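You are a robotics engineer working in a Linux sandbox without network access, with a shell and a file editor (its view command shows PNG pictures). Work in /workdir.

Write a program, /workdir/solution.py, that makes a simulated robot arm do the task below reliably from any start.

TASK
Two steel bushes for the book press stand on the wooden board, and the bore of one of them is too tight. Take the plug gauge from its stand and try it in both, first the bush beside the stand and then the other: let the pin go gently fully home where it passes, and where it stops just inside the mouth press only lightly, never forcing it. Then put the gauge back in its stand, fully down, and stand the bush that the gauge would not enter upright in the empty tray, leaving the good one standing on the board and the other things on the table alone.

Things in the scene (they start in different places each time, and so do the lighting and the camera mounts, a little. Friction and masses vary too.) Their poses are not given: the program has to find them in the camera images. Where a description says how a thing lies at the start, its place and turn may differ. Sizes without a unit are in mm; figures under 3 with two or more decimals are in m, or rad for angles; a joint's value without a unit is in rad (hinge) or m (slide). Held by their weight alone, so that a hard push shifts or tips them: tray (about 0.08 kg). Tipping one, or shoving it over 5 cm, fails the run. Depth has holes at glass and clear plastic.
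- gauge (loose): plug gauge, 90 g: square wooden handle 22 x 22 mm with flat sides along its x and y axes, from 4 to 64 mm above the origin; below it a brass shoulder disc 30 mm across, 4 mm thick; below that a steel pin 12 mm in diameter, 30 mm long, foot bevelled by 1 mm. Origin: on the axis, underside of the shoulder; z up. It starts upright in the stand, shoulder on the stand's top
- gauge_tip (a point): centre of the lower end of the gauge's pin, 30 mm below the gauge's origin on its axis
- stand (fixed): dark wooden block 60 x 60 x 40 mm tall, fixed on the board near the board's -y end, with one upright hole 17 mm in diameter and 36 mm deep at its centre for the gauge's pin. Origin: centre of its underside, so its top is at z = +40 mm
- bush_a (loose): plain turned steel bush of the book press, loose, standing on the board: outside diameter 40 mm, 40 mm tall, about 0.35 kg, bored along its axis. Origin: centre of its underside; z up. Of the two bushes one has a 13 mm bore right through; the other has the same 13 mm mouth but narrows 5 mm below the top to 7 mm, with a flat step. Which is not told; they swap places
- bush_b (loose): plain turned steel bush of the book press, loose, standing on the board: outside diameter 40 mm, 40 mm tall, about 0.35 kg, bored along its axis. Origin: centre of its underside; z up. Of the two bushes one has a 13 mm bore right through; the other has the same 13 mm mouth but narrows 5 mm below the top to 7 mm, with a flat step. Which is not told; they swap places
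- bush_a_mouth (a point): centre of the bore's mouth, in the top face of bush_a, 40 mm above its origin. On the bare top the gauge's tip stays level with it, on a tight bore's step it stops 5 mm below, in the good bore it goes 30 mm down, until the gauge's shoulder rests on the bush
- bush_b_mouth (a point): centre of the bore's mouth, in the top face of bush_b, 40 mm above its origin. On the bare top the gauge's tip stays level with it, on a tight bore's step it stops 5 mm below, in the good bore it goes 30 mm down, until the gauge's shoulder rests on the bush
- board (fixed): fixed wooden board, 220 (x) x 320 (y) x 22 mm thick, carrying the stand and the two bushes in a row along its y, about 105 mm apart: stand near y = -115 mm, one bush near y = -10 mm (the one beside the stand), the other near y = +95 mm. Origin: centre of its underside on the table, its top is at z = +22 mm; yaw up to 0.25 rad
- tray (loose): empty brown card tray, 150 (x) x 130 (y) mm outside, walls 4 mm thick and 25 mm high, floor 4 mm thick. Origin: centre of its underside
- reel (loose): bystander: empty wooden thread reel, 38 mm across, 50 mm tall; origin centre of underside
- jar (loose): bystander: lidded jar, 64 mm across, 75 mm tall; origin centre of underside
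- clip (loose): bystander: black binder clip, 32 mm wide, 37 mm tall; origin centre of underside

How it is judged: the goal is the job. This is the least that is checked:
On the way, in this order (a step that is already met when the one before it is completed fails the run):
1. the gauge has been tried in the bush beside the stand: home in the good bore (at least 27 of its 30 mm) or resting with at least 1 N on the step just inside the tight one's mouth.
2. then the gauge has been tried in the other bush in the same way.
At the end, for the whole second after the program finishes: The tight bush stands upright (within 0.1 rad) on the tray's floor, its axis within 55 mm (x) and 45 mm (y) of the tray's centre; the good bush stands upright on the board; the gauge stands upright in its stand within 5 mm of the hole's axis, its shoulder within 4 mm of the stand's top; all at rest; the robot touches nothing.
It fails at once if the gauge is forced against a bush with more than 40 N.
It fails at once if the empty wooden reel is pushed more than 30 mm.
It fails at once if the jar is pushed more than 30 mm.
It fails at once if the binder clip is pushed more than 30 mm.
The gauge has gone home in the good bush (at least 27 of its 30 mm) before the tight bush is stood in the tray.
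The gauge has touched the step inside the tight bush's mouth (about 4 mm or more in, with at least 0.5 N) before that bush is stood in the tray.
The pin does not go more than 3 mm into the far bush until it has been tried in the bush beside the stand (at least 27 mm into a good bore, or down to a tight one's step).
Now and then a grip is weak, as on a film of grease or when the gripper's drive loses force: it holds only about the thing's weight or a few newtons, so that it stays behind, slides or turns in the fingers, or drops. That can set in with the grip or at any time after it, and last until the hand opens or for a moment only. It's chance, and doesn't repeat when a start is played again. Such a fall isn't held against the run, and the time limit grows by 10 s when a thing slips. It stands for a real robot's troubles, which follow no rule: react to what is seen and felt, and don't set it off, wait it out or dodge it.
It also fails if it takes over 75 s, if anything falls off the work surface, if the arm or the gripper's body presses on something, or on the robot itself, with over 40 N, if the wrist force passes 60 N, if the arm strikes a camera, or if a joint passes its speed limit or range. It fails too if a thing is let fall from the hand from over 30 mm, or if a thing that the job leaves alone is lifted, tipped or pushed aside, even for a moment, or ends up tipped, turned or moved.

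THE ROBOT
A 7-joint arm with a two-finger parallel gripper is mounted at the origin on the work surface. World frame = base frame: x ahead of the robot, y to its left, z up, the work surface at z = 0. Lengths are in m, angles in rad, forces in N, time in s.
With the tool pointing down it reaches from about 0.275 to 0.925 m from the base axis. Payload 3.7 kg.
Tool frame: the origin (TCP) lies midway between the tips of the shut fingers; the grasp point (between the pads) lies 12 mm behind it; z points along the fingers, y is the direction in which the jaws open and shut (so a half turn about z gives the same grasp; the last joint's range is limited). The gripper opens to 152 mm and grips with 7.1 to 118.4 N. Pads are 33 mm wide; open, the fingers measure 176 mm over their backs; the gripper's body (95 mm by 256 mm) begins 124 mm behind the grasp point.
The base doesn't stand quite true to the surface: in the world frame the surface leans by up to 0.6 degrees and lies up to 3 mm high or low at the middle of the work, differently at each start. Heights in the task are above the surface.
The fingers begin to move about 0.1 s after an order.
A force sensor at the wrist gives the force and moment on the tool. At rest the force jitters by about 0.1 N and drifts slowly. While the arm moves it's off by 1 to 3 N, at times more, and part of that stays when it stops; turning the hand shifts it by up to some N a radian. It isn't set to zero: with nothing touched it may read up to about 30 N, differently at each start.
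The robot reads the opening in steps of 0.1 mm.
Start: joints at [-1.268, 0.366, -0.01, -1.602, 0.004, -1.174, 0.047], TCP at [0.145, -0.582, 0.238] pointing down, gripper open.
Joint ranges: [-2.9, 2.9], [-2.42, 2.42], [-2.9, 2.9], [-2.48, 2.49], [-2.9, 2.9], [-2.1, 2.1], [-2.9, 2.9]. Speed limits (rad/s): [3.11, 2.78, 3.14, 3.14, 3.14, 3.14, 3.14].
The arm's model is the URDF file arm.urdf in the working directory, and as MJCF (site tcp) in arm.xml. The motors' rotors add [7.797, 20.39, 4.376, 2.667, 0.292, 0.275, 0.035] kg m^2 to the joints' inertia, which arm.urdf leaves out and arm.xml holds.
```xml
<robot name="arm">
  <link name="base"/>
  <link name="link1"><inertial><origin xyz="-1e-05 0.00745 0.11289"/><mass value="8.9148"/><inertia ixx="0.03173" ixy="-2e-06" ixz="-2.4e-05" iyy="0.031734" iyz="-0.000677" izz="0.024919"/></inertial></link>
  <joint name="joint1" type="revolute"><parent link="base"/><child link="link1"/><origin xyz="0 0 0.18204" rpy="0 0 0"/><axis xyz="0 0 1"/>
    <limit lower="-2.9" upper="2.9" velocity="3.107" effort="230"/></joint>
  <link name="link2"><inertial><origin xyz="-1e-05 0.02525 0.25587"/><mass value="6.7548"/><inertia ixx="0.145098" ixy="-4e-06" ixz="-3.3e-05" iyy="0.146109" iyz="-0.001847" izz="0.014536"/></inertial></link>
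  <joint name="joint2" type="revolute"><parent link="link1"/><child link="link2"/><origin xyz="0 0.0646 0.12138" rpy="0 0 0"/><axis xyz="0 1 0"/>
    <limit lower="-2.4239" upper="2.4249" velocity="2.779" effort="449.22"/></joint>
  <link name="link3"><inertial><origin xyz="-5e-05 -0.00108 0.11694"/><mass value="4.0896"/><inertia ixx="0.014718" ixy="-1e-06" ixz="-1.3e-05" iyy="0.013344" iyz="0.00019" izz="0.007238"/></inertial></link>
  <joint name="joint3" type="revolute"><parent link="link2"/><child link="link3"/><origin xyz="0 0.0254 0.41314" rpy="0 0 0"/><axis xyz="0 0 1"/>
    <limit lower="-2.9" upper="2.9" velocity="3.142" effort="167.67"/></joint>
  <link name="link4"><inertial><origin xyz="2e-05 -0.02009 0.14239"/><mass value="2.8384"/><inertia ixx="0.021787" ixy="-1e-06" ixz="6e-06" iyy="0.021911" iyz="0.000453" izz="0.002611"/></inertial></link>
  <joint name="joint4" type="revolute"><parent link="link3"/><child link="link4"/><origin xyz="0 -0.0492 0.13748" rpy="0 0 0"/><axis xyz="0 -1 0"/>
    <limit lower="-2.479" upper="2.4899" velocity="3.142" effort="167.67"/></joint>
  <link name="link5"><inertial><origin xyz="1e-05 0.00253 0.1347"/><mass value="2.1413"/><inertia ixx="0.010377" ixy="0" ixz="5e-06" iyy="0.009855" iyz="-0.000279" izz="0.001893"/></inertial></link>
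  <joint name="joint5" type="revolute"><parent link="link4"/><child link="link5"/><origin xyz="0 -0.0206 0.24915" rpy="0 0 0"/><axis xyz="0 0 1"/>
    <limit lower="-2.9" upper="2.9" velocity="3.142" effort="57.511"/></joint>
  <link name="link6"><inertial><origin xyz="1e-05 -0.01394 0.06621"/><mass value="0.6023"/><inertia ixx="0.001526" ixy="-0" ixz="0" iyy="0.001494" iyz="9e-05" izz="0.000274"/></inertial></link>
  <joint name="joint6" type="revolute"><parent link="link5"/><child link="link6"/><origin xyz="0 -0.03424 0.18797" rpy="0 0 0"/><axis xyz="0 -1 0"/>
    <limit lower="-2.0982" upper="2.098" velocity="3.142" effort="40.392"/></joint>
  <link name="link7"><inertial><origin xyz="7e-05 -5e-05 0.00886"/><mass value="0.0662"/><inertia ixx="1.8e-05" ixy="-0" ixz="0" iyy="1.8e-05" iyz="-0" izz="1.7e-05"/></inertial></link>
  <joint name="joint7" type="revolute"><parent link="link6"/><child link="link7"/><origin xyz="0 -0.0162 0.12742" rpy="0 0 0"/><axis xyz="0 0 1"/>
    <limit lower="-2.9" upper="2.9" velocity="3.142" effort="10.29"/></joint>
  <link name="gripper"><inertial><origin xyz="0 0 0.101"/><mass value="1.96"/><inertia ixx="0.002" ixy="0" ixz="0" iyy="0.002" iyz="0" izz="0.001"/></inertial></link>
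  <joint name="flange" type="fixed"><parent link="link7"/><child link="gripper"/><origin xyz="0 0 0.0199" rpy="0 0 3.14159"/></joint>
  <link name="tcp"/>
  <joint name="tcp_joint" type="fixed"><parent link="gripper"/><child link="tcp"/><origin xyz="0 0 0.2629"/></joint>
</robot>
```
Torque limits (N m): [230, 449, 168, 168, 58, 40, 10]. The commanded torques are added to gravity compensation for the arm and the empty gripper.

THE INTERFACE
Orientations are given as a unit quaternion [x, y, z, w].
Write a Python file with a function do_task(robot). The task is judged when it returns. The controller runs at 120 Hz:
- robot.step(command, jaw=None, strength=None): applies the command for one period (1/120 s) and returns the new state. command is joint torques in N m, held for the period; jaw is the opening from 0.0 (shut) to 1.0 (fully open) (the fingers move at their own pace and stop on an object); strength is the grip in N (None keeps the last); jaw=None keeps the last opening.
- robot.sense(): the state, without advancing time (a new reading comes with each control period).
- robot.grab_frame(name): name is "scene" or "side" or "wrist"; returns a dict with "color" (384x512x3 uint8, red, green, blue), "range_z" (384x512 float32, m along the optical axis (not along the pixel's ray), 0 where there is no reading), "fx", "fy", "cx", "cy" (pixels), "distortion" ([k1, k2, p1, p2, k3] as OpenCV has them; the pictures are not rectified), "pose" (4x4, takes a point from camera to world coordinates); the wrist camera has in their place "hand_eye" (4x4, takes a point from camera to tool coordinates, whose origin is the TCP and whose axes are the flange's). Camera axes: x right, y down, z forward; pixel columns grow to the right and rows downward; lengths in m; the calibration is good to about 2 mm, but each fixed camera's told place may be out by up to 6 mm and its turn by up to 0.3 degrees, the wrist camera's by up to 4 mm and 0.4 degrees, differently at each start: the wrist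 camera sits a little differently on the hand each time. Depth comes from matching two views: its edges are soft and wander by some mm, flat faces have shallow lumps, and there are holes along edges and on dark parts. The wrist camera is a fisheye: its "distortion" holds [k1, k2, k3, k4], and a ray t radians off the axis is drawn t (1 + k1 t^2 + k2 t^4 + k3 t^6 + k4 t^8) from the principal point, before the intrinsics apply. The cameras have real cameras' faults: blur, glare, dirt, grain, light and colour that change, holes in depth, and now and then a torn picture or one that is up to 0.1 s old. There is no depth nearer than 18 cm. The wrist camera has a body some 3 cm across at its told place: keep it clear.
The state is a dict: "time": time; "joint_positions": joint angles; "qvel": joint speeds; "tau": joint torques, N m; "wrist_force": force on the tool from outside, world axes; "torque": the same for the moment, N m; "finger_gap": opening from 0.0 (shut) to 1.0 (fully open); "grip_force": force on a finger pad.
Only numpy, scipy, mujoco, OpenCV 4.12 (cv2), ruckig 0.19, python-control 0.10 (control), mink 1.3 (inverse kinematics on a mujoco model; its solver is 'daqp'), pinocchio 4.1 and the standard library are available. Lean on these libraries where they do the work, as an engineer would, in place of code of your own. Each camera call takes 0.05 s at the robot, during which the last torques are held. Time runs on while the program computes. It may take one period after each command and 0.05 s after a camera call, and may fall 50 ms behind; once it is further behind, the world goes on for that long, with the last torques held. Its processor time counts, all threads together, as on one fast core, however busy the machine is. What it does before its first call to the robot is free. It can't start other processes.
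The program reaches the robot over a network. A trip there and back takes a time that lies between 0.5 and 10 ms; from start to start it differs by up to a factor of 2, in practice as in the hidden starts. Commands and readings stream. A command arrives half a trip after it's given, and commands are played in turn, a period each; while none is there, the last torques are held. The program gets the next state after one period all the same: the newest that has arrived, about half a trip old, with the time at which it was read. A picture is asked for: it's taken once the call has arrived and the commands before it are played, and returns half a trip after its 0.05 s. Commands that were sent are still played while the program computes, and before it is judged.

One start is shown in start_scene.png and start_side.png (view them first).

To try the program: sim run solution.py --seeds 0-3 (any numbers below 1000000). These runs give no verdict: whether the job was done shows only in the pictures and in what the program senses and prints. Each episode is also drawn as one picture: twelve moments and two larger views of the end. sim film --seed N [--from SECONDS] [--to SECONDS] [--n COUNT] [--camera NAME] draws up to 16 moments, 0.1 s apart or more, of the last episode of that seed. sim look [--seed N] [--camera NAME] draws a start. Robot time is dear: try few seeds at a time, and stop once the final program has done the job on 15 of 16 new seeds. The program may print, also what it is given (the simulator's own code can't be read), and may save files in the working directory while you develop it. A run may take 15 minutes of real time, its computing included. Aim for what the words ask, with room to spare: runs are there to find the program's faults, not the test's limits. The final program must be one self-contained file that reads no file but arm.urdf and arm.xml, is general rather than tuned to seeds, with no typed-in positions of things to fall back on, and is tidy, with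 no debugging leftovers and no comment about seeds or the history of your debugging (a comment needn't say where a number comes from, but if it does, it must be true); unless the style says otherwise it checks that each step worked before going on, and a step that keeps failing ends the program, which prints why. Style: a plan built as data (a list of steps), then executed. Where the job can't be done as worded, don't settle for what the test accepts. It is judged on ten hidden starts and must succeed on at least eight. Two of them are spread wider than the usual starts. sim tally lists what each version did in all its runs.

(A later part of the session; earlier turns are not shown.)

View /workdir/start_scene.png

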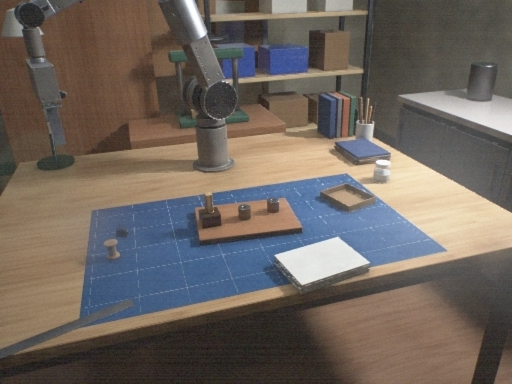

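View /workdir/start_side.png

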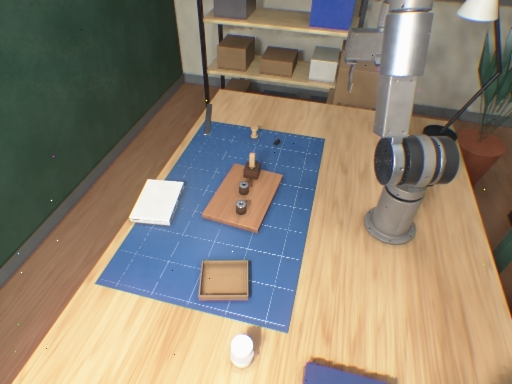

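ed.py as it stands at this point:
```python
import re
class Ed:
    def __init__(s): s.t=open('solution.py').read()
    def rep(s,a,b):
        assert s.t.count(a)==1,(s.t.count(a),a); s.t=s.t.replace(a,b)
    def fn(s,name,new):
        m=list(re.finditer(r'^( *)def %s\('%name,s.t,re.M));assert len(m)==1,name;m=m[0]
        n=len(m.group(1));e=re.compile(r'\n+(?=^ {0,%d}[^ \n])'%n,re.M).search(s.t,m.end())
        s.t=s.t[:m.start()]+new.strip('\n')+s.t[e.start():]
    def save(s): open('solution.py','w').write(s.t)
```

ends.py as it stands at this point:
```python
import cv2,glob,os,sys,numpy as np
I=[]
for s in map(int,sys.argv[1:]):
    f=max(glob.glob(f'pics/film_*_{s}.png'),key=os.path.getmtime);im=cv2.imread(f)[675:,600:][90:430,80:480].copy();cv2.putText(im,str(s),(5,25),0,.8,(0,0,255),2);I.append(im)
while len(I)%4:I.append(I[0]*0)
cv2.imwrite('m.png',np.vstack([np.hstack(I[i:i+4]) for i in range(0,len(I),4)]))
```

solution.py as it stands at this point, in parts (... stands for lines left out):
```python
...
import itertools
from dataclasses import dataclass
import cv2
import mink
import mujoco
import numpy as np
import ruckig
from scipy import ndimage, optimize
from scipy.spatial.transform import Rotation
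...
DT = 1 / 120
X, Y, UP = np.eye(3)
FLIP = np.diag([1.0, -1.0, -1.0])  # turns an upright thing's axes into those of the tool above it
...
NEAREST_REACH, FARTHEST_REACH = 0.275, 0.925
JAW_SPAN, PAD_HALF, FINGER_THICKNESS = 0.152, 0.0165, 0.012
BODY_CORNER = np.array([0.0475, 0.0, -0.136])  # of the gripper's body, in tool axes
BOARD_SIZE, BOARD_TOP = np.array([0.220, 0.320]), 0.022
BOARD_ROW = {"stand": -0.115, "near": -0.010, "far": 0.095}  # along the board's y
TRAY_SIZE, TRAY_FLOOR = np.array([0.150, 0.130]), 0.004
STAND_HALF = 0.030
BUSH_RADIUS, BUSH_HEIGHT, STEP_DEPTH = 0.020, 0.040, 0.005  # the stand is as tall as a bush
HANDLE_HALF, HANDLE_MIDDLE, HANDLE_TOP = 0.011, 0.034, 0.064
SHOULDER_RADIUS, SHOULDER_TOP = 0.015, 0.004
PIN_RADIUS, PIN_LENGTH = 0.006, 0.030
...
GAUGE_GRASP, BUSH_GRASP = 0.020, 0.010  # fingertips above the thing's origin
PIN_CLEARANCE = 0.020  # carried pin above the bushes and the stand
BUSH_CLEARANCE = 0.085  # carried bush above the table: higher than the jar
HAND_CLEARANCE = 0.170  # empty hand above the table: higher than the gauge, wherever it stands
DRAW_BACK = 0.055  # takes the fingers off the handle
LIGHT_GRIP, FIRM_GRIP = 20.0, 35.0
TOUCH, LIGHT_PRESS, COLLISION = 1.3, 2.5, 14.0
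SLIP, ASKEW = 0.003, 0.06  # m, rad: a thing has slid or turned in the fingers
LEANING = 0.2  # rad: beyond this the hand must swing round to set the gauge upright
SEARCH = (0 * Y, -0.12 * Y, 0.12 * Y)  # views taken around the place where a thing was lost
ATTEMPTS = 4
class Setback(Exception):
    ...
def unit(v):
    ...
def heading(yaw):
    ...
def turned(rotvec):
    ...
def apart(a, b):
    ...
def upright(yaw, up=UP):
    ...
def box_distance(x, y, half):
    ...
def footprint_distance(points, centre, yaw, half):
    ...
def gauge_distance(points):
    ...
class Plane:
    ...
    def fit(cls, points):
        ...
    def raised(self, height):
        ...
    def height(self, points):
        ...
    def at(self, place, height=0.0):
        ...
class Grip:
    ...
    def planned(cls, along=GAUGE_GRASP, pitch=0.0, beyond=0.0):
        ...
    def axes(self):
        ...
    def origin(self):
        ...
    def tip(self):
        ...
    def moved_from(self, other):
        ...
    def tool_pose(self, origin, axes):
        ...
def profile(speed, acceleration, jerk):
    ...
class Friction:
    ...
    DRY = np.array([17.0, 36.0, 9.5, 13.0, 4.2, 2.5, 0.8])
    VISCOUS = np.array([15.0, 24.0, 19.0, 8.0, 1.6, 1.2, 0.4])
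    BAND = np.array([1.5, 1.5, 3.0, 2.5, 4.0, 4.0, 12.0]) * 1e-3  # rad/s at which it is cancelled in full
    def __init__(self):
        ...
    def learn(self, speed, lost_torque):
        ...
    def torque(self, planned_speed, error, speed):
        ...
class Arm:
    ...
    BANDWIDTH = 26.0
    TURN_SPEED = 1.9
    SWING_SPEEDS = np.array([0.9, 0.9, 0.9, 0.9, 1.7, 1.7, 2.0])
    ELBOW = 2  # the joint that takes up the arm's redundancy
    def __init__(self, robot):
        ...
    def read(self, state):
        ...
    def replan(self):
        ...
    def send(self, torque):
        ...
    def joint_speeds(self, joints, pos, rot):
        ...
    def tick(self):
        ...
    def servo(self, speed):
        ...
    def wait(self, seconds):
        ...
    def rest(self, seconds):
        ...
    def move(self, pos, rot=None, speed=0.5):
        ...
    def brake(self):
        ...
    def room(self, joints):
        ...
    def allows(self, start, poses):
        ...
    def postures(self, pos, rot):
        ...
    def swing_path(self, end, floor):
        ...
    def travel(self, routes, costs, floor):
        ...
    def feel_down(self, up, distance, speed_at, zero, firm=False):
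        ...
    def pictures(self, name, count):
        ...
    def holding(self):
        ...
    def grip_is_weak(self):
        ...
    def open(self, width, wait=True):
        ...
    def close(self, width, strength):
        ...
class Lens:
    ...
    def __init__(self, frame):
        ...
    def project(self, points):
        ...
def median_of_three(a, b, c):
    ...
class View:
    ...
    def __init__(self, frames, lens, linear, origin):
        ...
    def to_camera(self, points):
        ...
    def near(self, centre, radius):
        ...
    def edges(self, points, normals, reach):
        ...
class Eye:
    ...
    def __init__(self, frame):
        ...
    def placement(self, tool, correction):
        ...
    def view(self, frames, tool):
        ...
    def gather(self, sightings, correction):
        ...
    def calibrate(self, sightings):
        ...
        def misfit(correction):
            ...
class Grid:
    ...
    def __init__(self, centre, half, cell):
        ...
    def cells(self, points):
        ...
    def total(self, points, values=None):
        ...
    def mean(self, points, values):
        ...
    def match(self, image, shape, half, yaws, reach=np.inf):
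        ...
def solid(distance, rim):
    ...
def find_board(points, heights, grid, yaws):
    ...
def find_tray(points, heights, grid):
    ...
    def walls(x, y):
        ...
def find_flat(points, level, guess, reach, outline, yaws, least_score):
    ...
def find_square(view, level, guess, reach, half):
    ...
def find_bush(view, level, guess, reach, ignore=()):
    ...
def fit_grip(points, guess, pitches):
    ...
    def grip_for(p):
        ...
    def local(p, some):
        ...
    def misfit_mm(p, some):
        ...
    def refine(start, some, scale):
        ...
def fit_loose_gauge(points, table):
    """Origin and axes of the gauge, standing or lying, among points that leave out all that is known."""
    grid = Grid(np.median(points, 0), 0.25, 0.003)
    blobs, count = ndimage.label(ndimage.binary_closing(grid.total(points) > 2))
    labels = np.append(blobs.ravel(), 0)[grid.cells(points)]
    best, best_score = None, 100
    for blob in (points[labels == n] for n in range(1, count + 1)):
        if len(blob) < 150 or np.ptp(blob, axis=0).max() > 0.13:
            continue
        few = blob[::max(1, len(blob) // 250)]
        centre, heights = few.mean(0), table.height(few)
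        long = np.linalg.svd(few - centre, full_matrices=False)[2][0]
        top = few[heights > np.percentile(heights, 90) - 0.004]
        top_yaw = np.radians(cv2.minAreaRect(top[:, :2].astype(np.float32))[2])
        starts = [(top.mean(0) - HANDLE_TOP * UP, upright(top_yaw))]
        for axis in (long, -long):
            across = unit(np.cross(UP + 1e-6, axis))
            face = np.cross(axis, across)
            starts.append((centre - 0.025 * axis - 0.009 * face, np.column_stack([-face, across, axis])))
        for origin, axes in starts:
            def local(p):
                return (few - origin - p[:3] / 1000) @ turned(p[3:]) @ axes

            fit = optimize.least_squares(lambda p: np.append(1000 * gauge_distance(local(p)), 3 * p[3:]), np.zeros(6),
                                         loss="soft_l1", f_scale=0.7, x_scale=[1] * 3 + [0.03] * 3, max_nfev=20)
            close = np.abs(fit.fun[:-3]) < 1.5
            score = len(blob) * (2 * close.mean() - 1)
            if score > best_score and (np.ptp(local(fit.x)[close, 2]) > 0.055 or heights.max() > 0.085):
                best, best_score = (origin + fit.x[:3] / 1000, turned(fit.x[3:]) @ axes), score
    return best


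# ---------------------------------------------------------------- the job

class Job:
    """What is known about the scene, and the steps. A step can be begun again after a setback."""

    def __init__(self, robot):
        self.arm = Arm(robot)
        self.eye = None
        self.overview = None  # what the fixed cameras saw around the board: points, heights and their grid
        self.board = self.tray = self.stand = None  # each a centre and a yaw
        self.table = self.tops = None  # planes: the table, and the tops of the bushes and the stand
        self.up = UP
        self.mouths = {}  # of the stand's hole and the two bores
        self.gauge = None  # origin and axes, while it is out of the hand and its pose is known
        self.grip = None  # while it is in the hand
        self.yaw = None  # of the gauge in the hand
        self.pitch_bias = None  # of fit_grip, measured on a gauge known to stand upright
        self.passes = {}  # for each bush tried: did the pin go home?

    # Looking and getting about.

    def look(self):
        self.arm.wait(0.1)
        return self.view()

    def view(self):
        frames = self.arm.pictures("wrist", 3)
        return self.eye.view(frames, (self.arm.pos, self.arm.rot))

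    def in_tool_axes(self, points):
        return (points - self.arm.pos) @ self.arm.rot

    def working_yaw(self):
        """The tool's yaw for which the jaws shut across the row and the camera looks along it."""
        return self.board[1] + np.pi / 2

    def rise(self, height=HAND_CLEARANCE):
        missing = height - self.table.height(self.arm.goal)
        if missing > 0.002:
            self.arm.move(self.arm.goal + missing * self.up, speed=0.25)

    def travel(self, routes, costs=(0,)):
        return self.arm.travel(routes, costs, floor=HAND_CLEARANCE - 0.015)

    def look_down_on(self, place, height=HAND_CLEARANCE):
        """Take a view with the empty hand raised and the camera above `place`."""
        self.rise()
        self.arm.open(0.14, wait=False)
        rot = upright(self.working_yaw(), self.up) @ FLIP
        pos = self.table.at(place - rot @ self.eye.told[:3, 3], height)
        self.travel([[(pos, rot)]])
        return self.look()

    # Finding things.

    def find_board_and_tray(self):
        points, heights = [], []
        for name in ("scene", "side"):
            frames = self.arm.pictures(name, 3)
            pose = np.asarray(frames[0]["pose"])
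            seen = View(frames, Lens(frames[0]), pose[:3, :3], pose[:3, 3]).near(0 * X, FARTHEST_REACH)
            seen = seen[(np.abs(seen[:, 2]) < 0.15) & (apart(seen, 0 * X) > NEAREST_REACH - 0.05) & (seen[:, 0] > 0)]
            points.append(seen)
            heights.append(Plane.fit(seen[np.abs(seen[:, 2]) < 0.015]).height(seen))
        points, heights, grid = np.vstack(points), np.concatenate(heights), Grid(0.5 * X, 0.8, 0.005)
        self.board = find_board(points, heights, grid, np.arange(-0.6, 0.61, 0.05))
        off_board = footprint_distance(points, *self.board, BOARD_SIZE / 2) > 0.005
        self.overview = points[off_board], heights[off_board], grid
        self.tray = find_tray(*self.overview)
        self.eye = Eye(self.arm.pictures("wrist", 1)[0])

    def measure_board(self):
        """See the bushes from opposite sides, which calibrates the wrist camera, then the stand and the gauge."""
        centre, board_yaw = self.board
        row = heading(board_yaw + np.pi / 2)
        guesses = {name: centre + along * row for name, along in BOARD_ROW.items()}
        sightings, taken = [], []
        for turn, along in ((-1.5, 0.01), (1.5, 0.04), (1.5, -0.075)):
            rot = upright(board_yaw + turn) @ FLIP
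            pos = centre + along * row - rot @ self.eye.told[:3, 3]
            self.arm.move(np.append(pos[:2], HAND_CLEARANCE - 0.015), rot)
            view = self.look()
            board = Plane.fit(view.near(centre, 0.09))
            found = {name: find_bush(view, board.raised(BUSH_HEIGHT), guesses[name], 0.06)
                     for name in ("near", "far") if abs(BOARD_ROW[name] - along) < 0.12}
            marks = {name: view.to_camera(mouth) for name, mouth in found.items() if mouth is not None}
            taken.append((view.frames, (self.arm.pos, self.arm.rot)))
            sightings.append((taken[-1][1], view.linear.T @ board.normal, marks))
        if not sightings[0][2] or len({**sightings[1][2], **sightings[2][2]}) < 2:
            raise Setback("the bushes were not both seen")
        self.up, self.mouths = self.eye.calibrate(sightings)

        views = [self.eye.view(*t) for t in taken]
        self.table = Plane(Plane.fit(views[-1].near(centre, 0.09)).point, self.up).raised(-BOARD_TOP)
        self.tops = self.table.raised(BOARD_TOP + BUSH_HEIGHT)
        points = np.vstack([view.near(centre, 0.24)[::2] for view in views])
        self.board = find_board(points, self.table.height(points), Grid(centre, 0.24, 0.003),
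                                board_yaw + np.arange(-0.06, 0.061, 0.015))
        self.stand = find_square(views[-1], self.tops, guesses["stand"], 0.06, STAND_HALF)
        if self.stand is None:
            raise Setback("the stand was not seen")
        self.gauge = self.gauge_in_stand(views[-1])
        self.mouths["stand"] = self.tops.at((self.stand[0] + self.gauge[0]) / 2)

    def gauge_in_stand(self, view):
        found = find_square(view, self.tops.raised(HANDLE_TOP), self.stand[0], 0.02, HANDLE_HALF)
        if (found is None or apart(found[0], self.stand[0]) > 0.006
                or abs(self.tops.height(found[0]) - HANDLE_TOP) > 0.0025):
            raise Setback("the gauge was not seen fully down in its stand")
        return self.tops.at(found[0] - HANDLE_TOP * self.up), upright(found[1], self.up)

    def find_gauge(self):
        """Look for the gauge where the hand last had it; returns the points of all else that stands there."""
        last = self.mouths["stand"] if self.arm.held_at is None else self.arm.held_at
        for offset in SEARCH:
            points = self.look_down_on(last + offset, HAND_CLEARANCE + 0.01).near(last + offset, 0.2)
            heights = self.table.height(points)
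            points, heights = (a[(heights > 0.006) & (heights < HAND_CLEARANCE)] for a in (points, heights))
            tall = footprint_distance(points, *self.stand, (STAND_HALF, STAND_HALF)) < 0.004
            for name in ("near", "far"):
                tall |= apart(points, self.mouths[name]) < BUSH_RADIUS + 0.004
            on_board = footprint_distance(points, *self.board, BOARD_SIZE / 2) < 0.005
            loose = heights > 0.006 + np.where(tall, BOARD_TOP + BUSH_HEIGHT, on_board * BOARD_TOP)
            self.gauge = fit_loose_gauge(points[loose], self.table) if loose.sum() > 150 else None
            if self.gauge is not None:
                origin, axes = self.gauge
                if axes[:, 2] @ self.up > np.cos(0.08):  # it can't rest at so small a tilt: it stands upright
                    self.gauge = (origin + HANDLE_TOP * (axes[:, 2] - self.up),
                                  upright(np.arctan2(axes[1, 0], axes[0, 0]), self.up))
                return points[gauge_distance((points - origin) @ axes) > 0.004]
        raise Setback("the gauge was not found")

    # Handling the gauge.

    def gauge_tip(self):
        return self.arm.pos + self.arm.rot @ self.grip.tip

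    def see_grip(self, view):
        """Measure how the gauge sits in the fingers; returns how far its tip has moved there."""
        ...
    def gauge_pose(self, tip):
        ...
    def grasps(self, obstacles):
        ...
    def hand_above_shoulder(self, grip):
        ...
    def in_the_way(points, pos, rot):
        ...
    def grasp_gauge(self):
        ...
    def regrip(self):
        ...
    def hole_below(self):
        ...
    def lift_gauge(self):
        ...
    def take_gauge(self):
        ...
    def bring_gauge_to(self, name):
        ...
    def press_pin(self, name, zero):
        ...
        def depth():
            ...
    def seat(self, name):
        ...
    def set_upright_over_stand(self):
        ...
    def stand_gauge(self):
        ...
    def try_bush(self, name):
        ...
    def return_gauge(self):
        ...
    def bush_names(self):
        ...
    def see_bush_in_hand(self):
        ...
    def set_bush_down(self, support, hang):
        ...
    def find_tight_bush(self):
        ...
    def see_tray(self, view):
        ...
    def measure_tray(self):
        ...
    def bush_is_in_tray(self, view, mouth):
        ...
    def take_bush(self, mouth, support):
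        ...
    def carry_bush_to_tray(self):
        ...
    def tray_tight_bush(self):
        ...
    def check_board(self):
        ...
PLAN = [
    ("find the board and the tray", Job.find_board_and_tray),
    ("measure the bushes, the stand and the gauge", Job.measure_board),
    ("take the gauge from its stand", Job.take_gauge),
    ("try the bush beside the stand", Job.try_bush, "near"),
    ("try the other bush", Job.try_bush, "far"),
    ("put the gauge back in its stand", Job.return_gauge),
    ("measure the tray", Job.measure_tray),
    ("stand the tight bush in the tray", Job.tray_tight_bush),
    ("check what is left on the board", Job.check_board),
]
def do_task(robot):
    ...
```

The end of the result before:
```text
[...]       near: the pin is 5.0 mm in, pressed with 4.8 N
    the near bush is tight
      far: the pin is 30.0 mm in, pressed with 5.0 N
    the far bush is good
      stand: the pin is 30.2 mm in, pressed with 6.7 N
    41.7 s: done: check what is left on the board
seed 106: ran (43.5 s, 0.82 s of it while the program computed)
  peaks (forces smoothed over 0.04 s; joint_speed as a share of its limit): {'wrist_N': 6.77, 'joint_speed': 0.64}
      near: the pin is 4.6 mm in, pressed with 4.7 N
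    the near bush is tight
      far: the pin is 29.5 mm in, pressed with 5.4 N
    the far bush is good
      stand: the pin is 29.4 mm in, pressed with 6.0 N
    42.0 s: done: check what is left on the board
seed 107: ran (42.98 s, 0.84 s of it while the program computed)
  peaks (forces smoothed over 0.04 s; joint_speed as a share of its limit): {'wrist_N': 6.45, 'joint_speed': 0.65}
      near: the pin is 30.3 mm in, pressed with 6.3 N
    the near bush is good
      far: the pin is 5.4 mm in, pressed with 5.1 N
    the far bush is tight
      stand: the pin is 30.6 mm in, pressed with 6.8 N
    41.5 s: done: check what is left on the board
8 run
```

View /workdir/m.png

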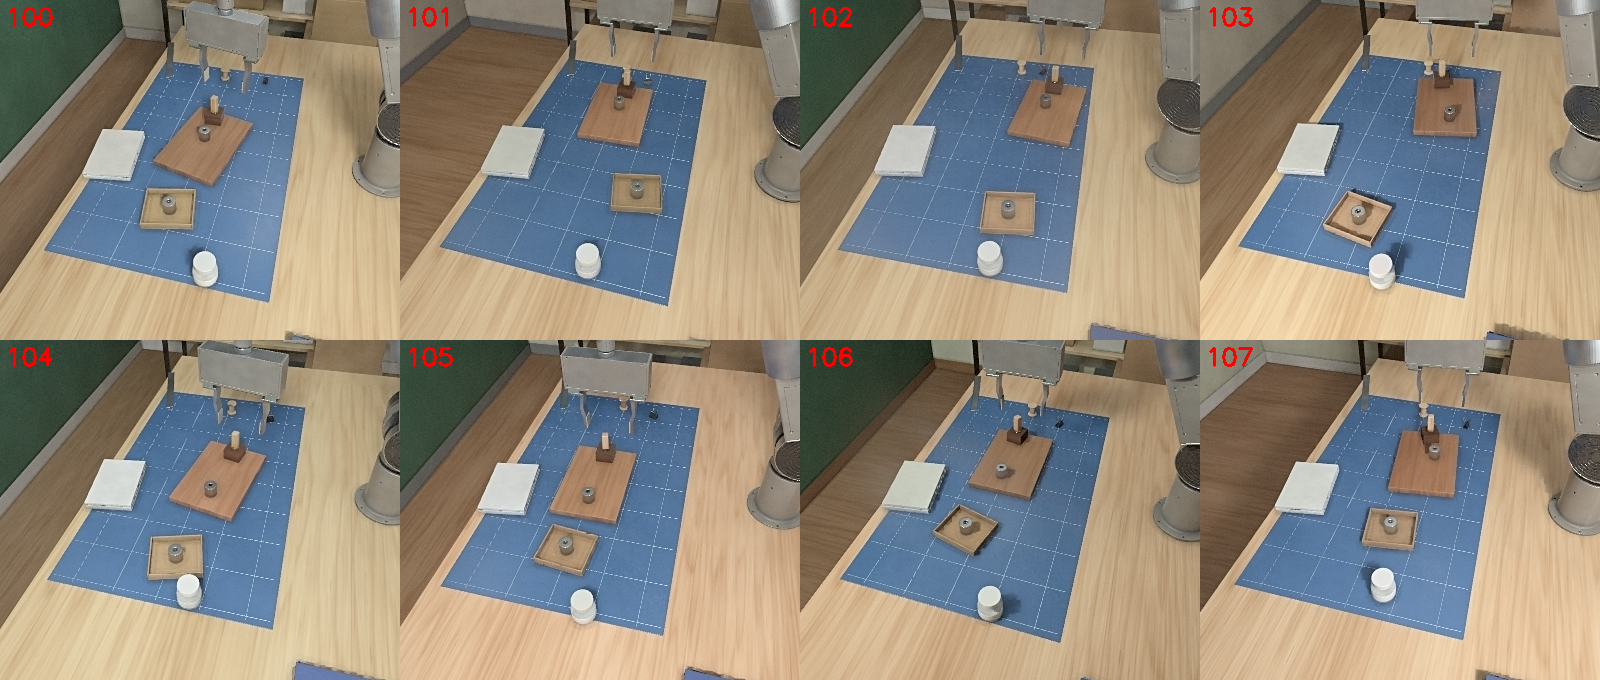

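```bash
cd /workdir; p=$(sim film --seed 103 --from 8.5 --to 27 --n 16 | awk '{print $2}'); cp $p m.png; p=$(sim film --seed 103 --from 8.7 --to 12 --n 12 --camera wrist| awk '{print $2}'); cp $p m2.png
```

View /workdir/m.png

View /workdir/m2.png

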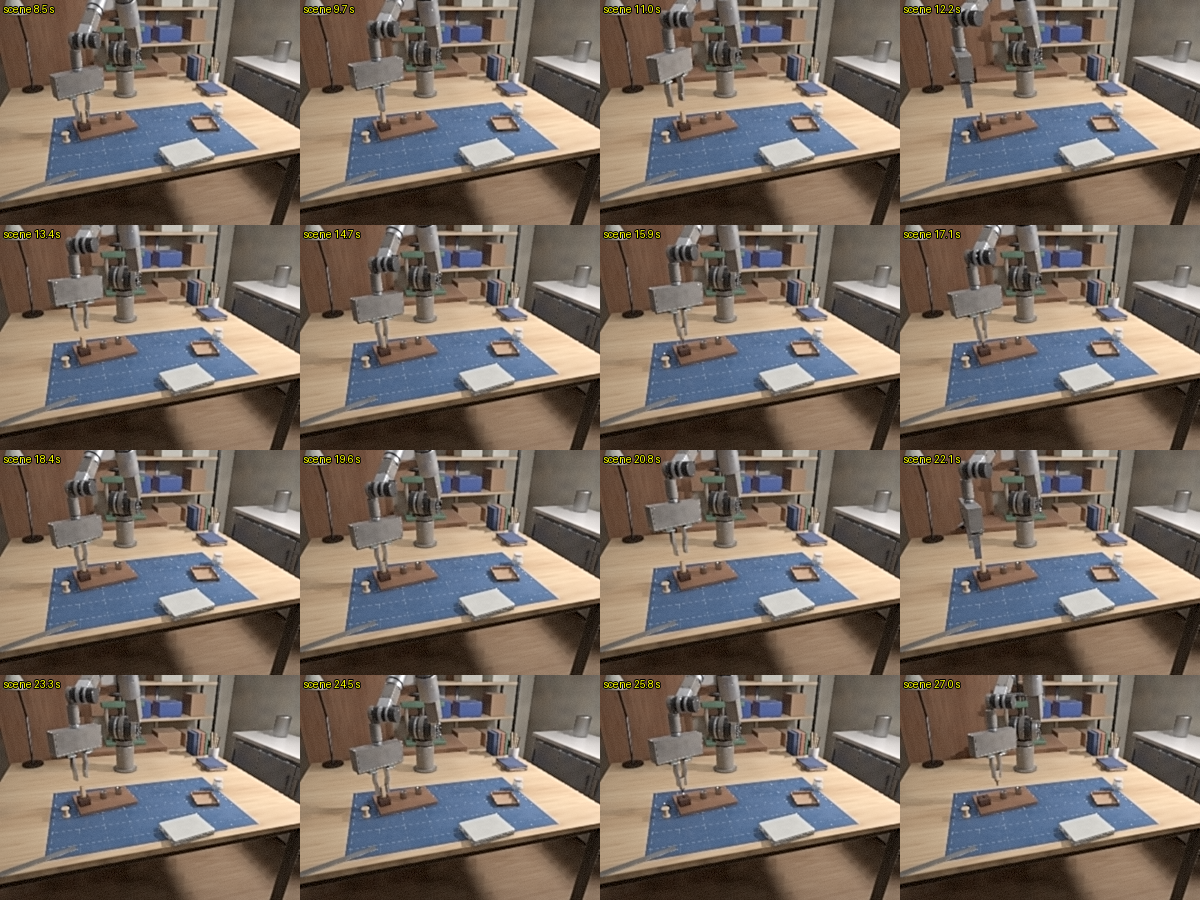

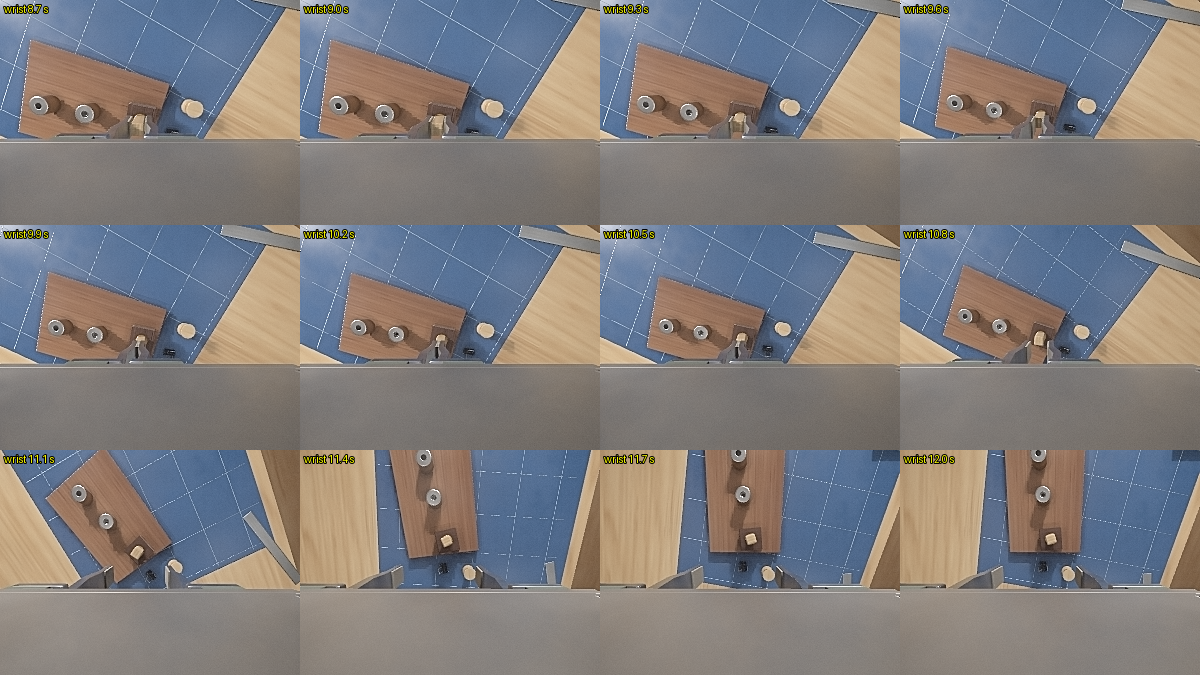

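```bash
cd /workdir; python - <<'E'
from ed import *
e=Ed()
e.rep('''                if axes[:, 2] @ self.up > np.cos(0.08):  # it can't rest at so small a tilt: it stands upright
                    self.gauge = (origin + HANDLE_TOP * (axes[:, 2] - self.up),
                                  upright(np.arctan2(axes[1, 0], axes[0, 0]), self.up))
''','''                self.gauge = self.as_it_rests(origin, axes)
''')
e.rep('''    # Handling the gauge.
''','''    def as_it_rests(self, origin, axes):
        """A tilt is poorly seen from above, but a gauge on its shoulder, or on its foot, can only be upright."""
        top = origin + HANDLE_TOP * axes[:, 2]
        on_shoulder = abs(self.tops.height(top) - HANDLE_TOP) < 0.003
        if axes[:, 2] @ self.up < np.cos(0.5 if on_shoulder else 0.15):
            return origin, axes
        return top - HANDLE_TOP * self.up, upright(np.arctan2(axes[1, 0], axes[0, 0]), self.up)

    # Handling the gauge.
''')
e.save()
E
(cat solution.py dbg.py hook2.py; cat <<'E'
EV=[(lambda j:j.passes.get('near'),.7)]
_r=Job.as_it_rests
def rr(j,o,a):
    r=_r(j,o,a);print('tilt',np.arccos(a[:,2]@j.up),'off',(r[0]-j.mouths['near'])*1e3,'dyaw',(np.arctan2(r[1][1,0],r[1][0,0])-j.yaw+.785)%1.571-.785);return r
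Job.as_it_rests=rr
E
) > dev.py; sim run dev.py --seeds 101 | grep -v -e 'done: [fm]' -e printed
```

```text
seed 101: ran (52.89 s, 0.88 s of it while the program computed)
  peaks (forces smoothed over 0.04 s; joint_speed as a share of its limit): {'wrist_N': 6.38, 'joint_speed': 0.65}
    9.5 s: done: take the gauge from its stand
        side F [-0.7 -0.6] gave [-0.03  0.04] x 0.61
      near: the pin is 29.9 mm in, pressed with 4.6 N
    the near bush is good
    15.2 s: done: try the bush beside the stand
    DROP 0 15.1583
    16.2 s: could not try the other bush: the gauge has left the fingers
    tilt 0.051431655980843066 off [-0.77374918  0.13608049 -0.05934502] dyaw -0.05399661758295515
        side F [-0.4 -0.5] gave [-0.02 -0.03] x 0.3
      far: the pin is 4.9 mm in, pressed with 4.3 N
    the far bush is tight
    24.4 s: done: try the other bush
      stand: the pin is 30.1 mm in, pressed with 5.9 N
    32.0 s: done: put the gauge back in its stand
    38.7 s: could not stand the tight bush in the tray: the fingers did not hold the bush well
    49.7 s: done: stand the tight bush in the tray
    51.4 s: done: check what is left on the board
    tag 64 calib [ 2.3 -2.2  4.2  2.   0.2  0.  -0.9] weak [ 8.1917 47.7   ]
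seed 101 drawn, picture: /workdir/pics/film_47_101.png
1 run
```

```bash
cd /workdir; md5sum solution.py; sim run solution.py --seeds 200-207 > v1.txt;  grep -v -e 'done: [fmtp]' -e drawn -e printed -e 'done: stand' -e 'bush is' v1.txt
```

```text
83a0725ae22c2aeafa0da92672d90a7a  solution.py
seed 200: ran (42.96 s, 0.82 s of it while the program computed)
  peaks (forces smoothed over 0.04 s; joint_speed as a share of its limit): {'wrist_N': 6.65, 'joint_speed': 0.64}
      near: the pin is 29.8 mm in, pressed with 6.7 N
      far: the pin is 4.8 mm in, pressed with 4.7 N
      stand: the pin is 30.0 mm in, pressed with 7.2 N
    41.5 s: done: check what is left on the board
seed 201: ran (42.1 s, 0.82 s of it while the program computed)
  peaks (forces smoothed over 0.04 s; joint_speed as a share of its limit): {'wrist_N': 6.24, 'joint_speed': 0.65}
      near: the pin is 29.9 mm in, pressed with 5.7 N
      far: the pin is 5.0 mm in, pressed with 4.9 N
      stand: the pin is 30.1 mm in, pressed with 5.9 N
    40.6 s: done: check what is left on the board
seed 202: ran (45.96 s, 0.96 s of it while the program computed)
  peaks (forces smoothed over 0.04 s; joint_speed as a share of its limit): {'wrist_N': 6.8, 'joint_speed': 0.66}
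      near: the pin is 5.1 mm in, pressed with 5.1 N
      far: the pin is 30.0 mm in, pressed with 7.6 N
      stand: the pin is 30.2 mm in, pressed with 6.8 N
    44.5 s: done: check what is left on the board
seed 203: ran (43.56 s, 0.92 s of it while the program computed)
  peaks (forces smoothed over 0.04 s; joint_speed as a share of its limit): {'wrist_N': 5.69, 'joint_speed': 0.64}
      near: the pin is 30.2 mm in, pressed with 4.9 N
      far: the pin is 5.1 mm in, pressed with 4.4 N
      stand: the pin is 30.3 mm in, pressed with 5.5 N
    42.1 s: done: check what is left on the board
seed 204: ran (44.28 s, 0.84 s of it while the program computed)
  peaks (forces smoothed over 0.04 s; joint_speed as a share of its limit): {'wrist_N': 6.81, 'joint_speed': 0.64}
      near: the pin is 29.8 mm in, pressed with 5.3 N
      far: the pin is 4.9 mm in, pressed with 5.1 N
      stand: the pin is 29.9 mm in, pressed with 5.2 N
    42.8 s: done: check what is left on the board
seed 205: ran (44.32 s, 0.84 s of it while the program computed)
  peaks (forces smoothed over 0.04 s; joint_speed as a share of its limit): {'wrist_N': 5.36, 'joint_speed': 0.64}
      near: the pin is 30.5 mm in, pressed with 5.3 N
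      far: the pin is 5.5 mm in, pressed with 4.4 N
      stand: the pin is 30.9 mm in, pressed with 6.2 N
    42.8 s: done: check what is left on the board
seed 206: ran (46.63 s, 0.82 s of it while the program computed)
  peaks (forces smoothed over 0.04 s; joint_speed as a share of its limit): {'wrist_N': 6.71, 'joint_speed': 0.64}
      near: the pin is 5.2 mm in, pressed with 4.7 N
      far: the pin is 30.2 mm in, pressed with 5.2 N
      stand: the pin is 30.4 mm in, pressed with 4.9 N
    45.1 s: done: check what is left on the board
seed 207: ran (43.89 s, 0.82 s of it while the program computed)
  peaks (forces smoothed over 0.04 s; joint_speed as a share of its limit): {'wrist_N': 6.36, 'joint_speed': 0.65}
      near: the pin is 5.1 mm in, pressed with 4.8 N
      far: the pin is 30.0 mm in, pressed with 7.2 N
      stand: the pin is 30.2 mm in, pressed with 6.2 N
    42.4 s: done: check what is left on the board
8 run
```

```bash
cd /workdir; sim run solution.py --seeds 208-215 > v2.txt;  grep -v -e 'done: [fmtp]' -e drawn -e printed -e 'done: stand' -e 'bush is' v2.txt; python ends.py $(seq 200 215); grep -h -e '^seed.*ran' -e 'is tight' v1.txt v2.txt | cut -c1-28 | paste - -
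```

View /workdir/m.png

```text
seed 208: ran (46.02 s, 0.92 s of it while the program computed)
  peaks (forces smoothed over 0.04 s; joint_speed as a share of its limit): {'wrist_N': 5.54, 'joint_speed': 0.64}
      near: the pin is 4.9 mm in, pressed with 4.3 N
      far: the pin is 29.9 mm in, pressed with 5.7 N
      stand: the pin is 30.1 mm in, pressed with 5.8 N
    44.5 s: done: check what is left on the board
seed 209: ran (45.41 s, 0.93 s of it while the program computed)
  peaks (forces smoothed over 0.04 s; joint_speed as a share of its limit): {'wrist_N': 6.41, 'joint_speed': 0.64}
      near: the pin is 29.8 mm in, pressed with 5.7 N
      far: the pin is 4.8 mm in, pressed with 4.0 N
      stand: the pin is 29.9 mm in, pressed with 6.0 N
    43.9 s: done: check what is left on the board
seed 210: ran (43.66 s, 0.87 s of it while the program computed)
  peaks (forces smoothed over 0.04 s; joint_speed as a share of its limit): {'wrist_N': 6.12, 'joint_speed': 0.64}
      near: the pin is 29.5 mm in, pressed with 5.3 N
      far: the pin is 4.6 mm in, pressed with 4.6 N
      stand: the pin is 29.7 mm in, pressed with 5.6 N
    42.2 s: done: check what is left on the board
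seed 211: ran (43.08 s, 0.87 s of it while the program computed)
  peaks (forces smoothed over 0.04 s; joint_speed as a share of its limit): {'wrist_N': 6.89, 'joint_speed': 0.65}
      near: the pin is 5.4 mm in, pressed with 4.3 N
      far: the pin is 30.3 mm in, pressed with 5.8 N
      stand: the pin is 30.6 mm in, pressed with 6.8 N
    41.6 s: done: check what is left on the board
seed 212: ran (45.63 s, 0.83 s of it while the program computed)
  peaks (forces smoothed over 0.04 s; joint_speed as a share of its limit): {'wrist_N': 6.46, 'joint_speed': 0.64}
      near: the pin is 5.2 mm in, pressed with 4.9 N
      far: the pin is 30.1 mm in, pressed with 5.9 N
      stand: the pin is 30.3 mm in, pressed with 4.1 N
    44.2 s: done: check what is left on the board
seed 213: ran (43.49 s, 0.84 s of it while the program computed)
  peaks (forces smoothed over 0.04 s; joint_speed as a share of its limit): {'wrist_N': 6.56, 'joint_speed': 0.65}
      near: the pin is 5.0 mm in, pressed with 4.4 N
      far: the pin is 29.9 mm in, pressed with 5.5 N
      stand: the pin is 30.1 mm in, pressed with 4.9 N
    42.0 s: done: check what is left on the board
seed 214: ran (43.66 s, 0.82 s of it while the program computed)
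  peaks (forces smoothed over 0.04 s; joint_speed as a share of its limit): {'wrist_N': 6.39, 'joint_speed': 0.65}
      near: the pin is 4.6 mm in, pressed with 4.8 N
      far: the pin is 29.6 mm in, pressed with 5.6 N
      stand: the pin is 29.5 mm in, pressed with 7.3 N
    42.2 s: done: check what is left on the board
seed 215: ran (44.49 s, 0.82 s of it while the program computed)
  peaks (forces smoothed over 0.04 s; joint_speed as a share of its limit): {'wrist_N': 6.4, 'joint_speed': 0.64}
      near: the pin is 4.8 mm in, pressed with 4.3 N
    the gauge slid in the fingers as it was carried
      far: the pin is 30.1 mm in, pressed with 5.7 N
      stand: the pin is 30.1 mm in, pressed with 5.7 N
    43.0 s: done: check what is left on the board
8 run
seed 200: ran (42.96 s, 0.82	    the far bush is tight
seed 201: ran (42.1 s, 0.82 	    the far bush is tight
seed 202: ran (45.96 s, 0.96	    the near bush is tight
seed 203: ran (43.56 s, 0.92	    the far bush is tight
seed 204: ran (44.28 s, 0.84	    the far bush is tight
seed 205: ran (44.32 s, 0.84	    the far bush is tight
seed 206: ran (46.63 s, 0.82	    the near bush is tight
seed 207: ran (43.89 s, 0.82	    the near bush is tight
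seed 208: ran (46.02 s, 0.92	    the near bush is tight
seed 209: ran (45.41 s, 0.93	    the far bush is tight
seed 210: ran (43.66 s, 0.87	    the far bush is tight
seed 211: ran (43.08 s, 0.87	    the near bush is tight
seed 212: ran (45.63 s, 0.83	    the near bush is tight
seed 213: ran (43.49 s, 0.84	    the near bush is tight
seed 214: ran (43.66 s, 0.82	    the near bush is tight
seed 215: ran (44.49 s, 0.82	    the near bush is tight
```

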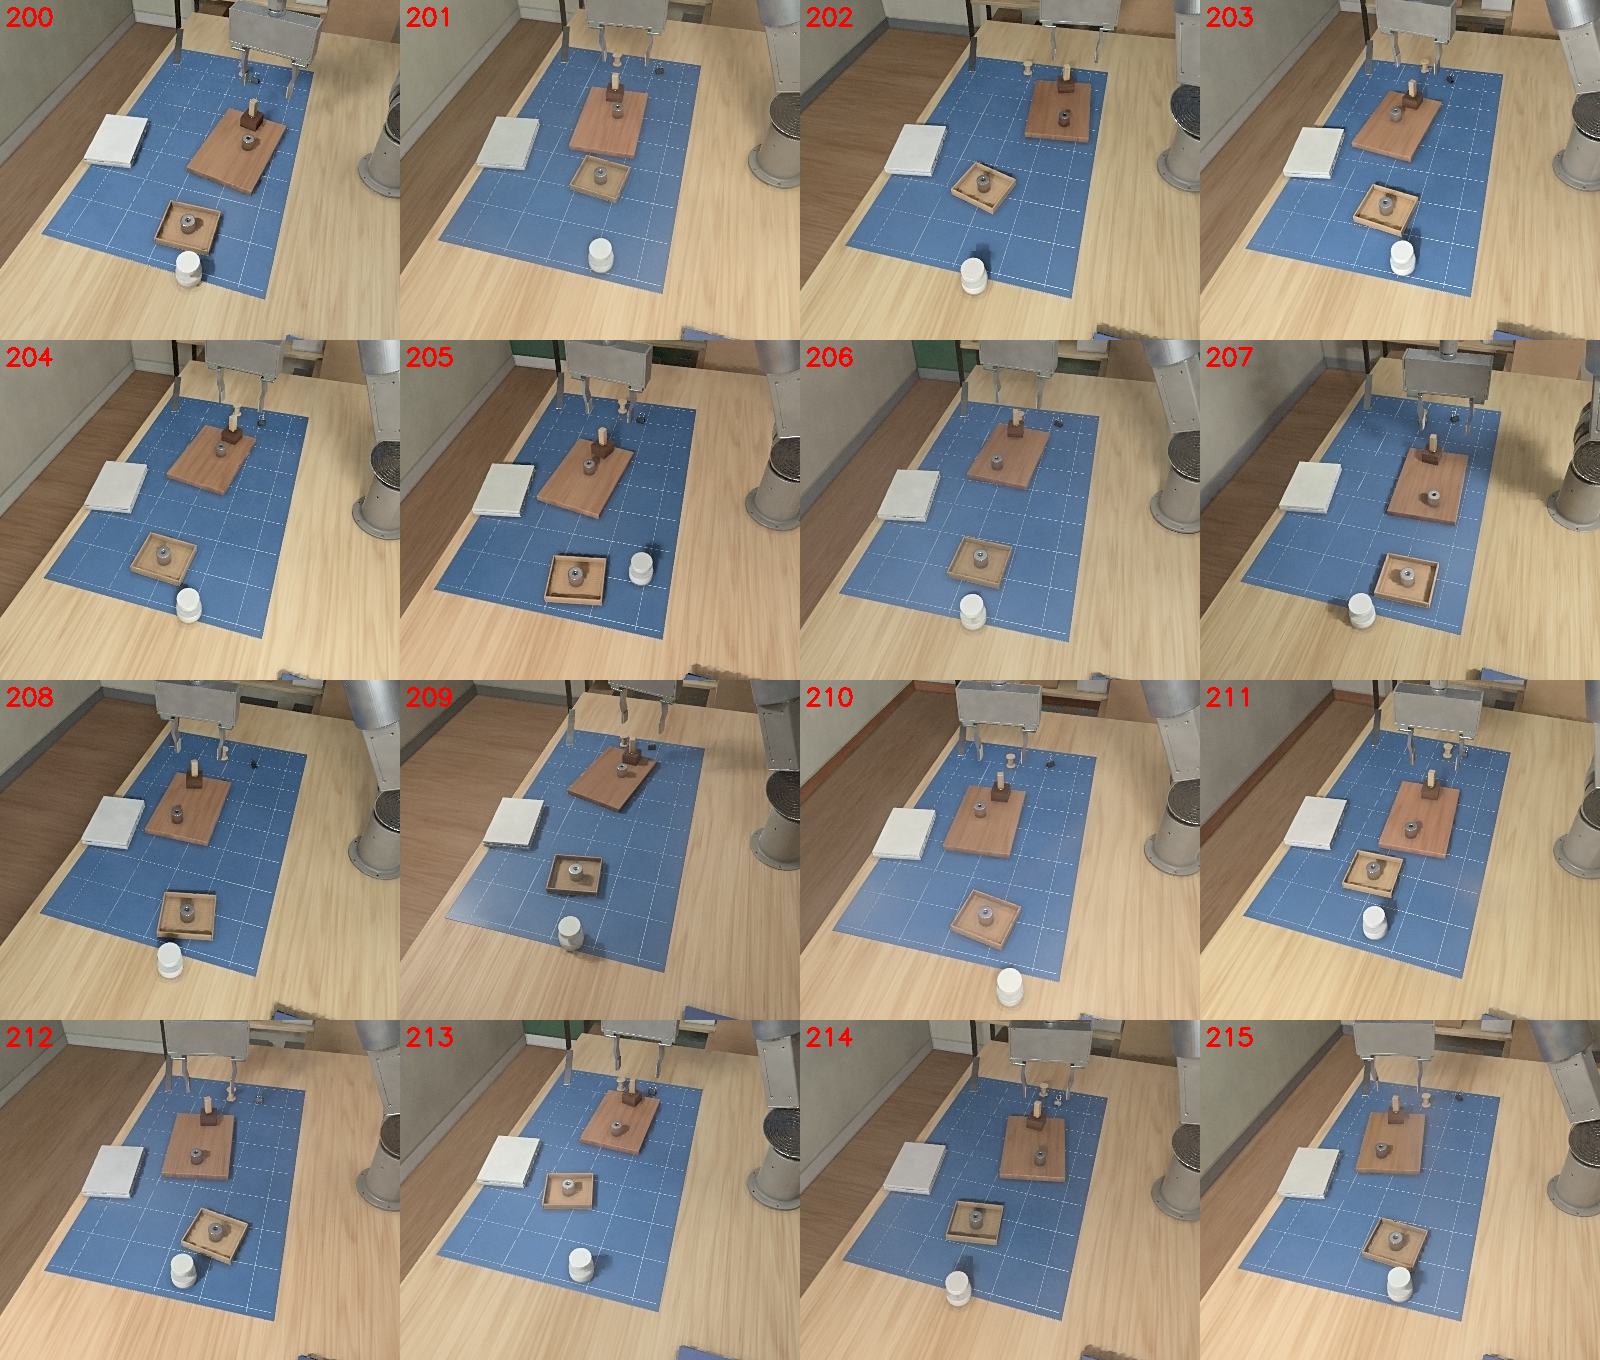

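```bash
cd /workdir; sim tally | tail -30; mkdir -p dev && mv t[0-9]*.py p_*.py probe*.py hook*.py base.py dbg.py dev.py ed.py ends.py fake.py plot.py show.py m*.png v?.txt d dev/; rm -rf __pycache__; md5sum solution.py; grep -n -i 'seed\|open(\"\|pickle' solution.py; ls
```

```text
versions 1-7: 22 runs
version 8, dev.py: 1 runs, on seeds 3; peak wrist force 49 N, highest fall 0 mm, largest shift of a thing to be left alone 0 mm
version 9, dev.py: 1 runs, on seeds 6; peak wrist force 49 N, highest fall 0 mm, largest shift of a thing to be left alone 0 mm
version 10, dev.py: 1 runs, on seeds 3; peak wrist force 7 N, highest fall 46 mm, largest shift of a thing to be left alone 0 mm
version 11, dev.py: 1 runs, on seeds 6; peak wrist force 70 N, highest fall 37 mm, largest shift of a thing to be left alone 0 mm
version 12, dev.py: 1 runs, on seeds 6; peak wrist force 3 N, highest fall 31 mm, largest shift of a thing to be left alone 0 mm
version 13, dev.py: 1 runs, on seeds 6; peak wrist force 8 N, highest fall 31 mm, largest shift of a thing to be left alone 0 mm
version 14, dev.py: 8 runs, on seeds 15-22; peak wrist force 8 N, highest fall 0 mm, largest shift of a thing to be left alone 0 mm
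version 15, dev.py: 1 runs, on seeds 21; peak wrist force 6 N, highest fall 65 mm, largest shift of a thing to be left alone 0 mm
version 16, dev.py: 1 runs, on seeds 21; peak wrist force 7 N, highest fall 48 mm, largest shift of a thing to be left alone 0 mm
version 17, solution.py: 8 runs, on seeds 100-107; peak wrist force 8 N, highest fall 0 mm, largest shift of a thing to be left alone 0 mm
version 18, dev.py: 1 runs, on seeds 101; peak wrist force 6 N, highest fall 0 mm, largest shift of a thing to be left alone 0 mm
version 19, solution.py as it stands: 16 runs, on seeds 200-215; peak wrist force 7 N, highest fall 0 mm, largest shift of a thing to be left alone 0 mm
83a0725ae22c2aeafa0da92672d90a7a  solution.py
339:            seed = np.array([np.arctan2(wrist[1], wrist[0]) - 0.7 * elbow, 0.4, elbow, -1.9, 0.0, -0.8, 0.0])
340:            joints = mink.Configuration(self.model, seed)
342:            joints.update(np.append(seed[:6], np.arctan2(tool_x[1], tool_x[0])))
343:            self.elbow.set_target(seed)
arm.urdf
arm.xml
dev
pics
solution.py
start_scene.png
start_side.png
grep: warning: stray \ before "
```

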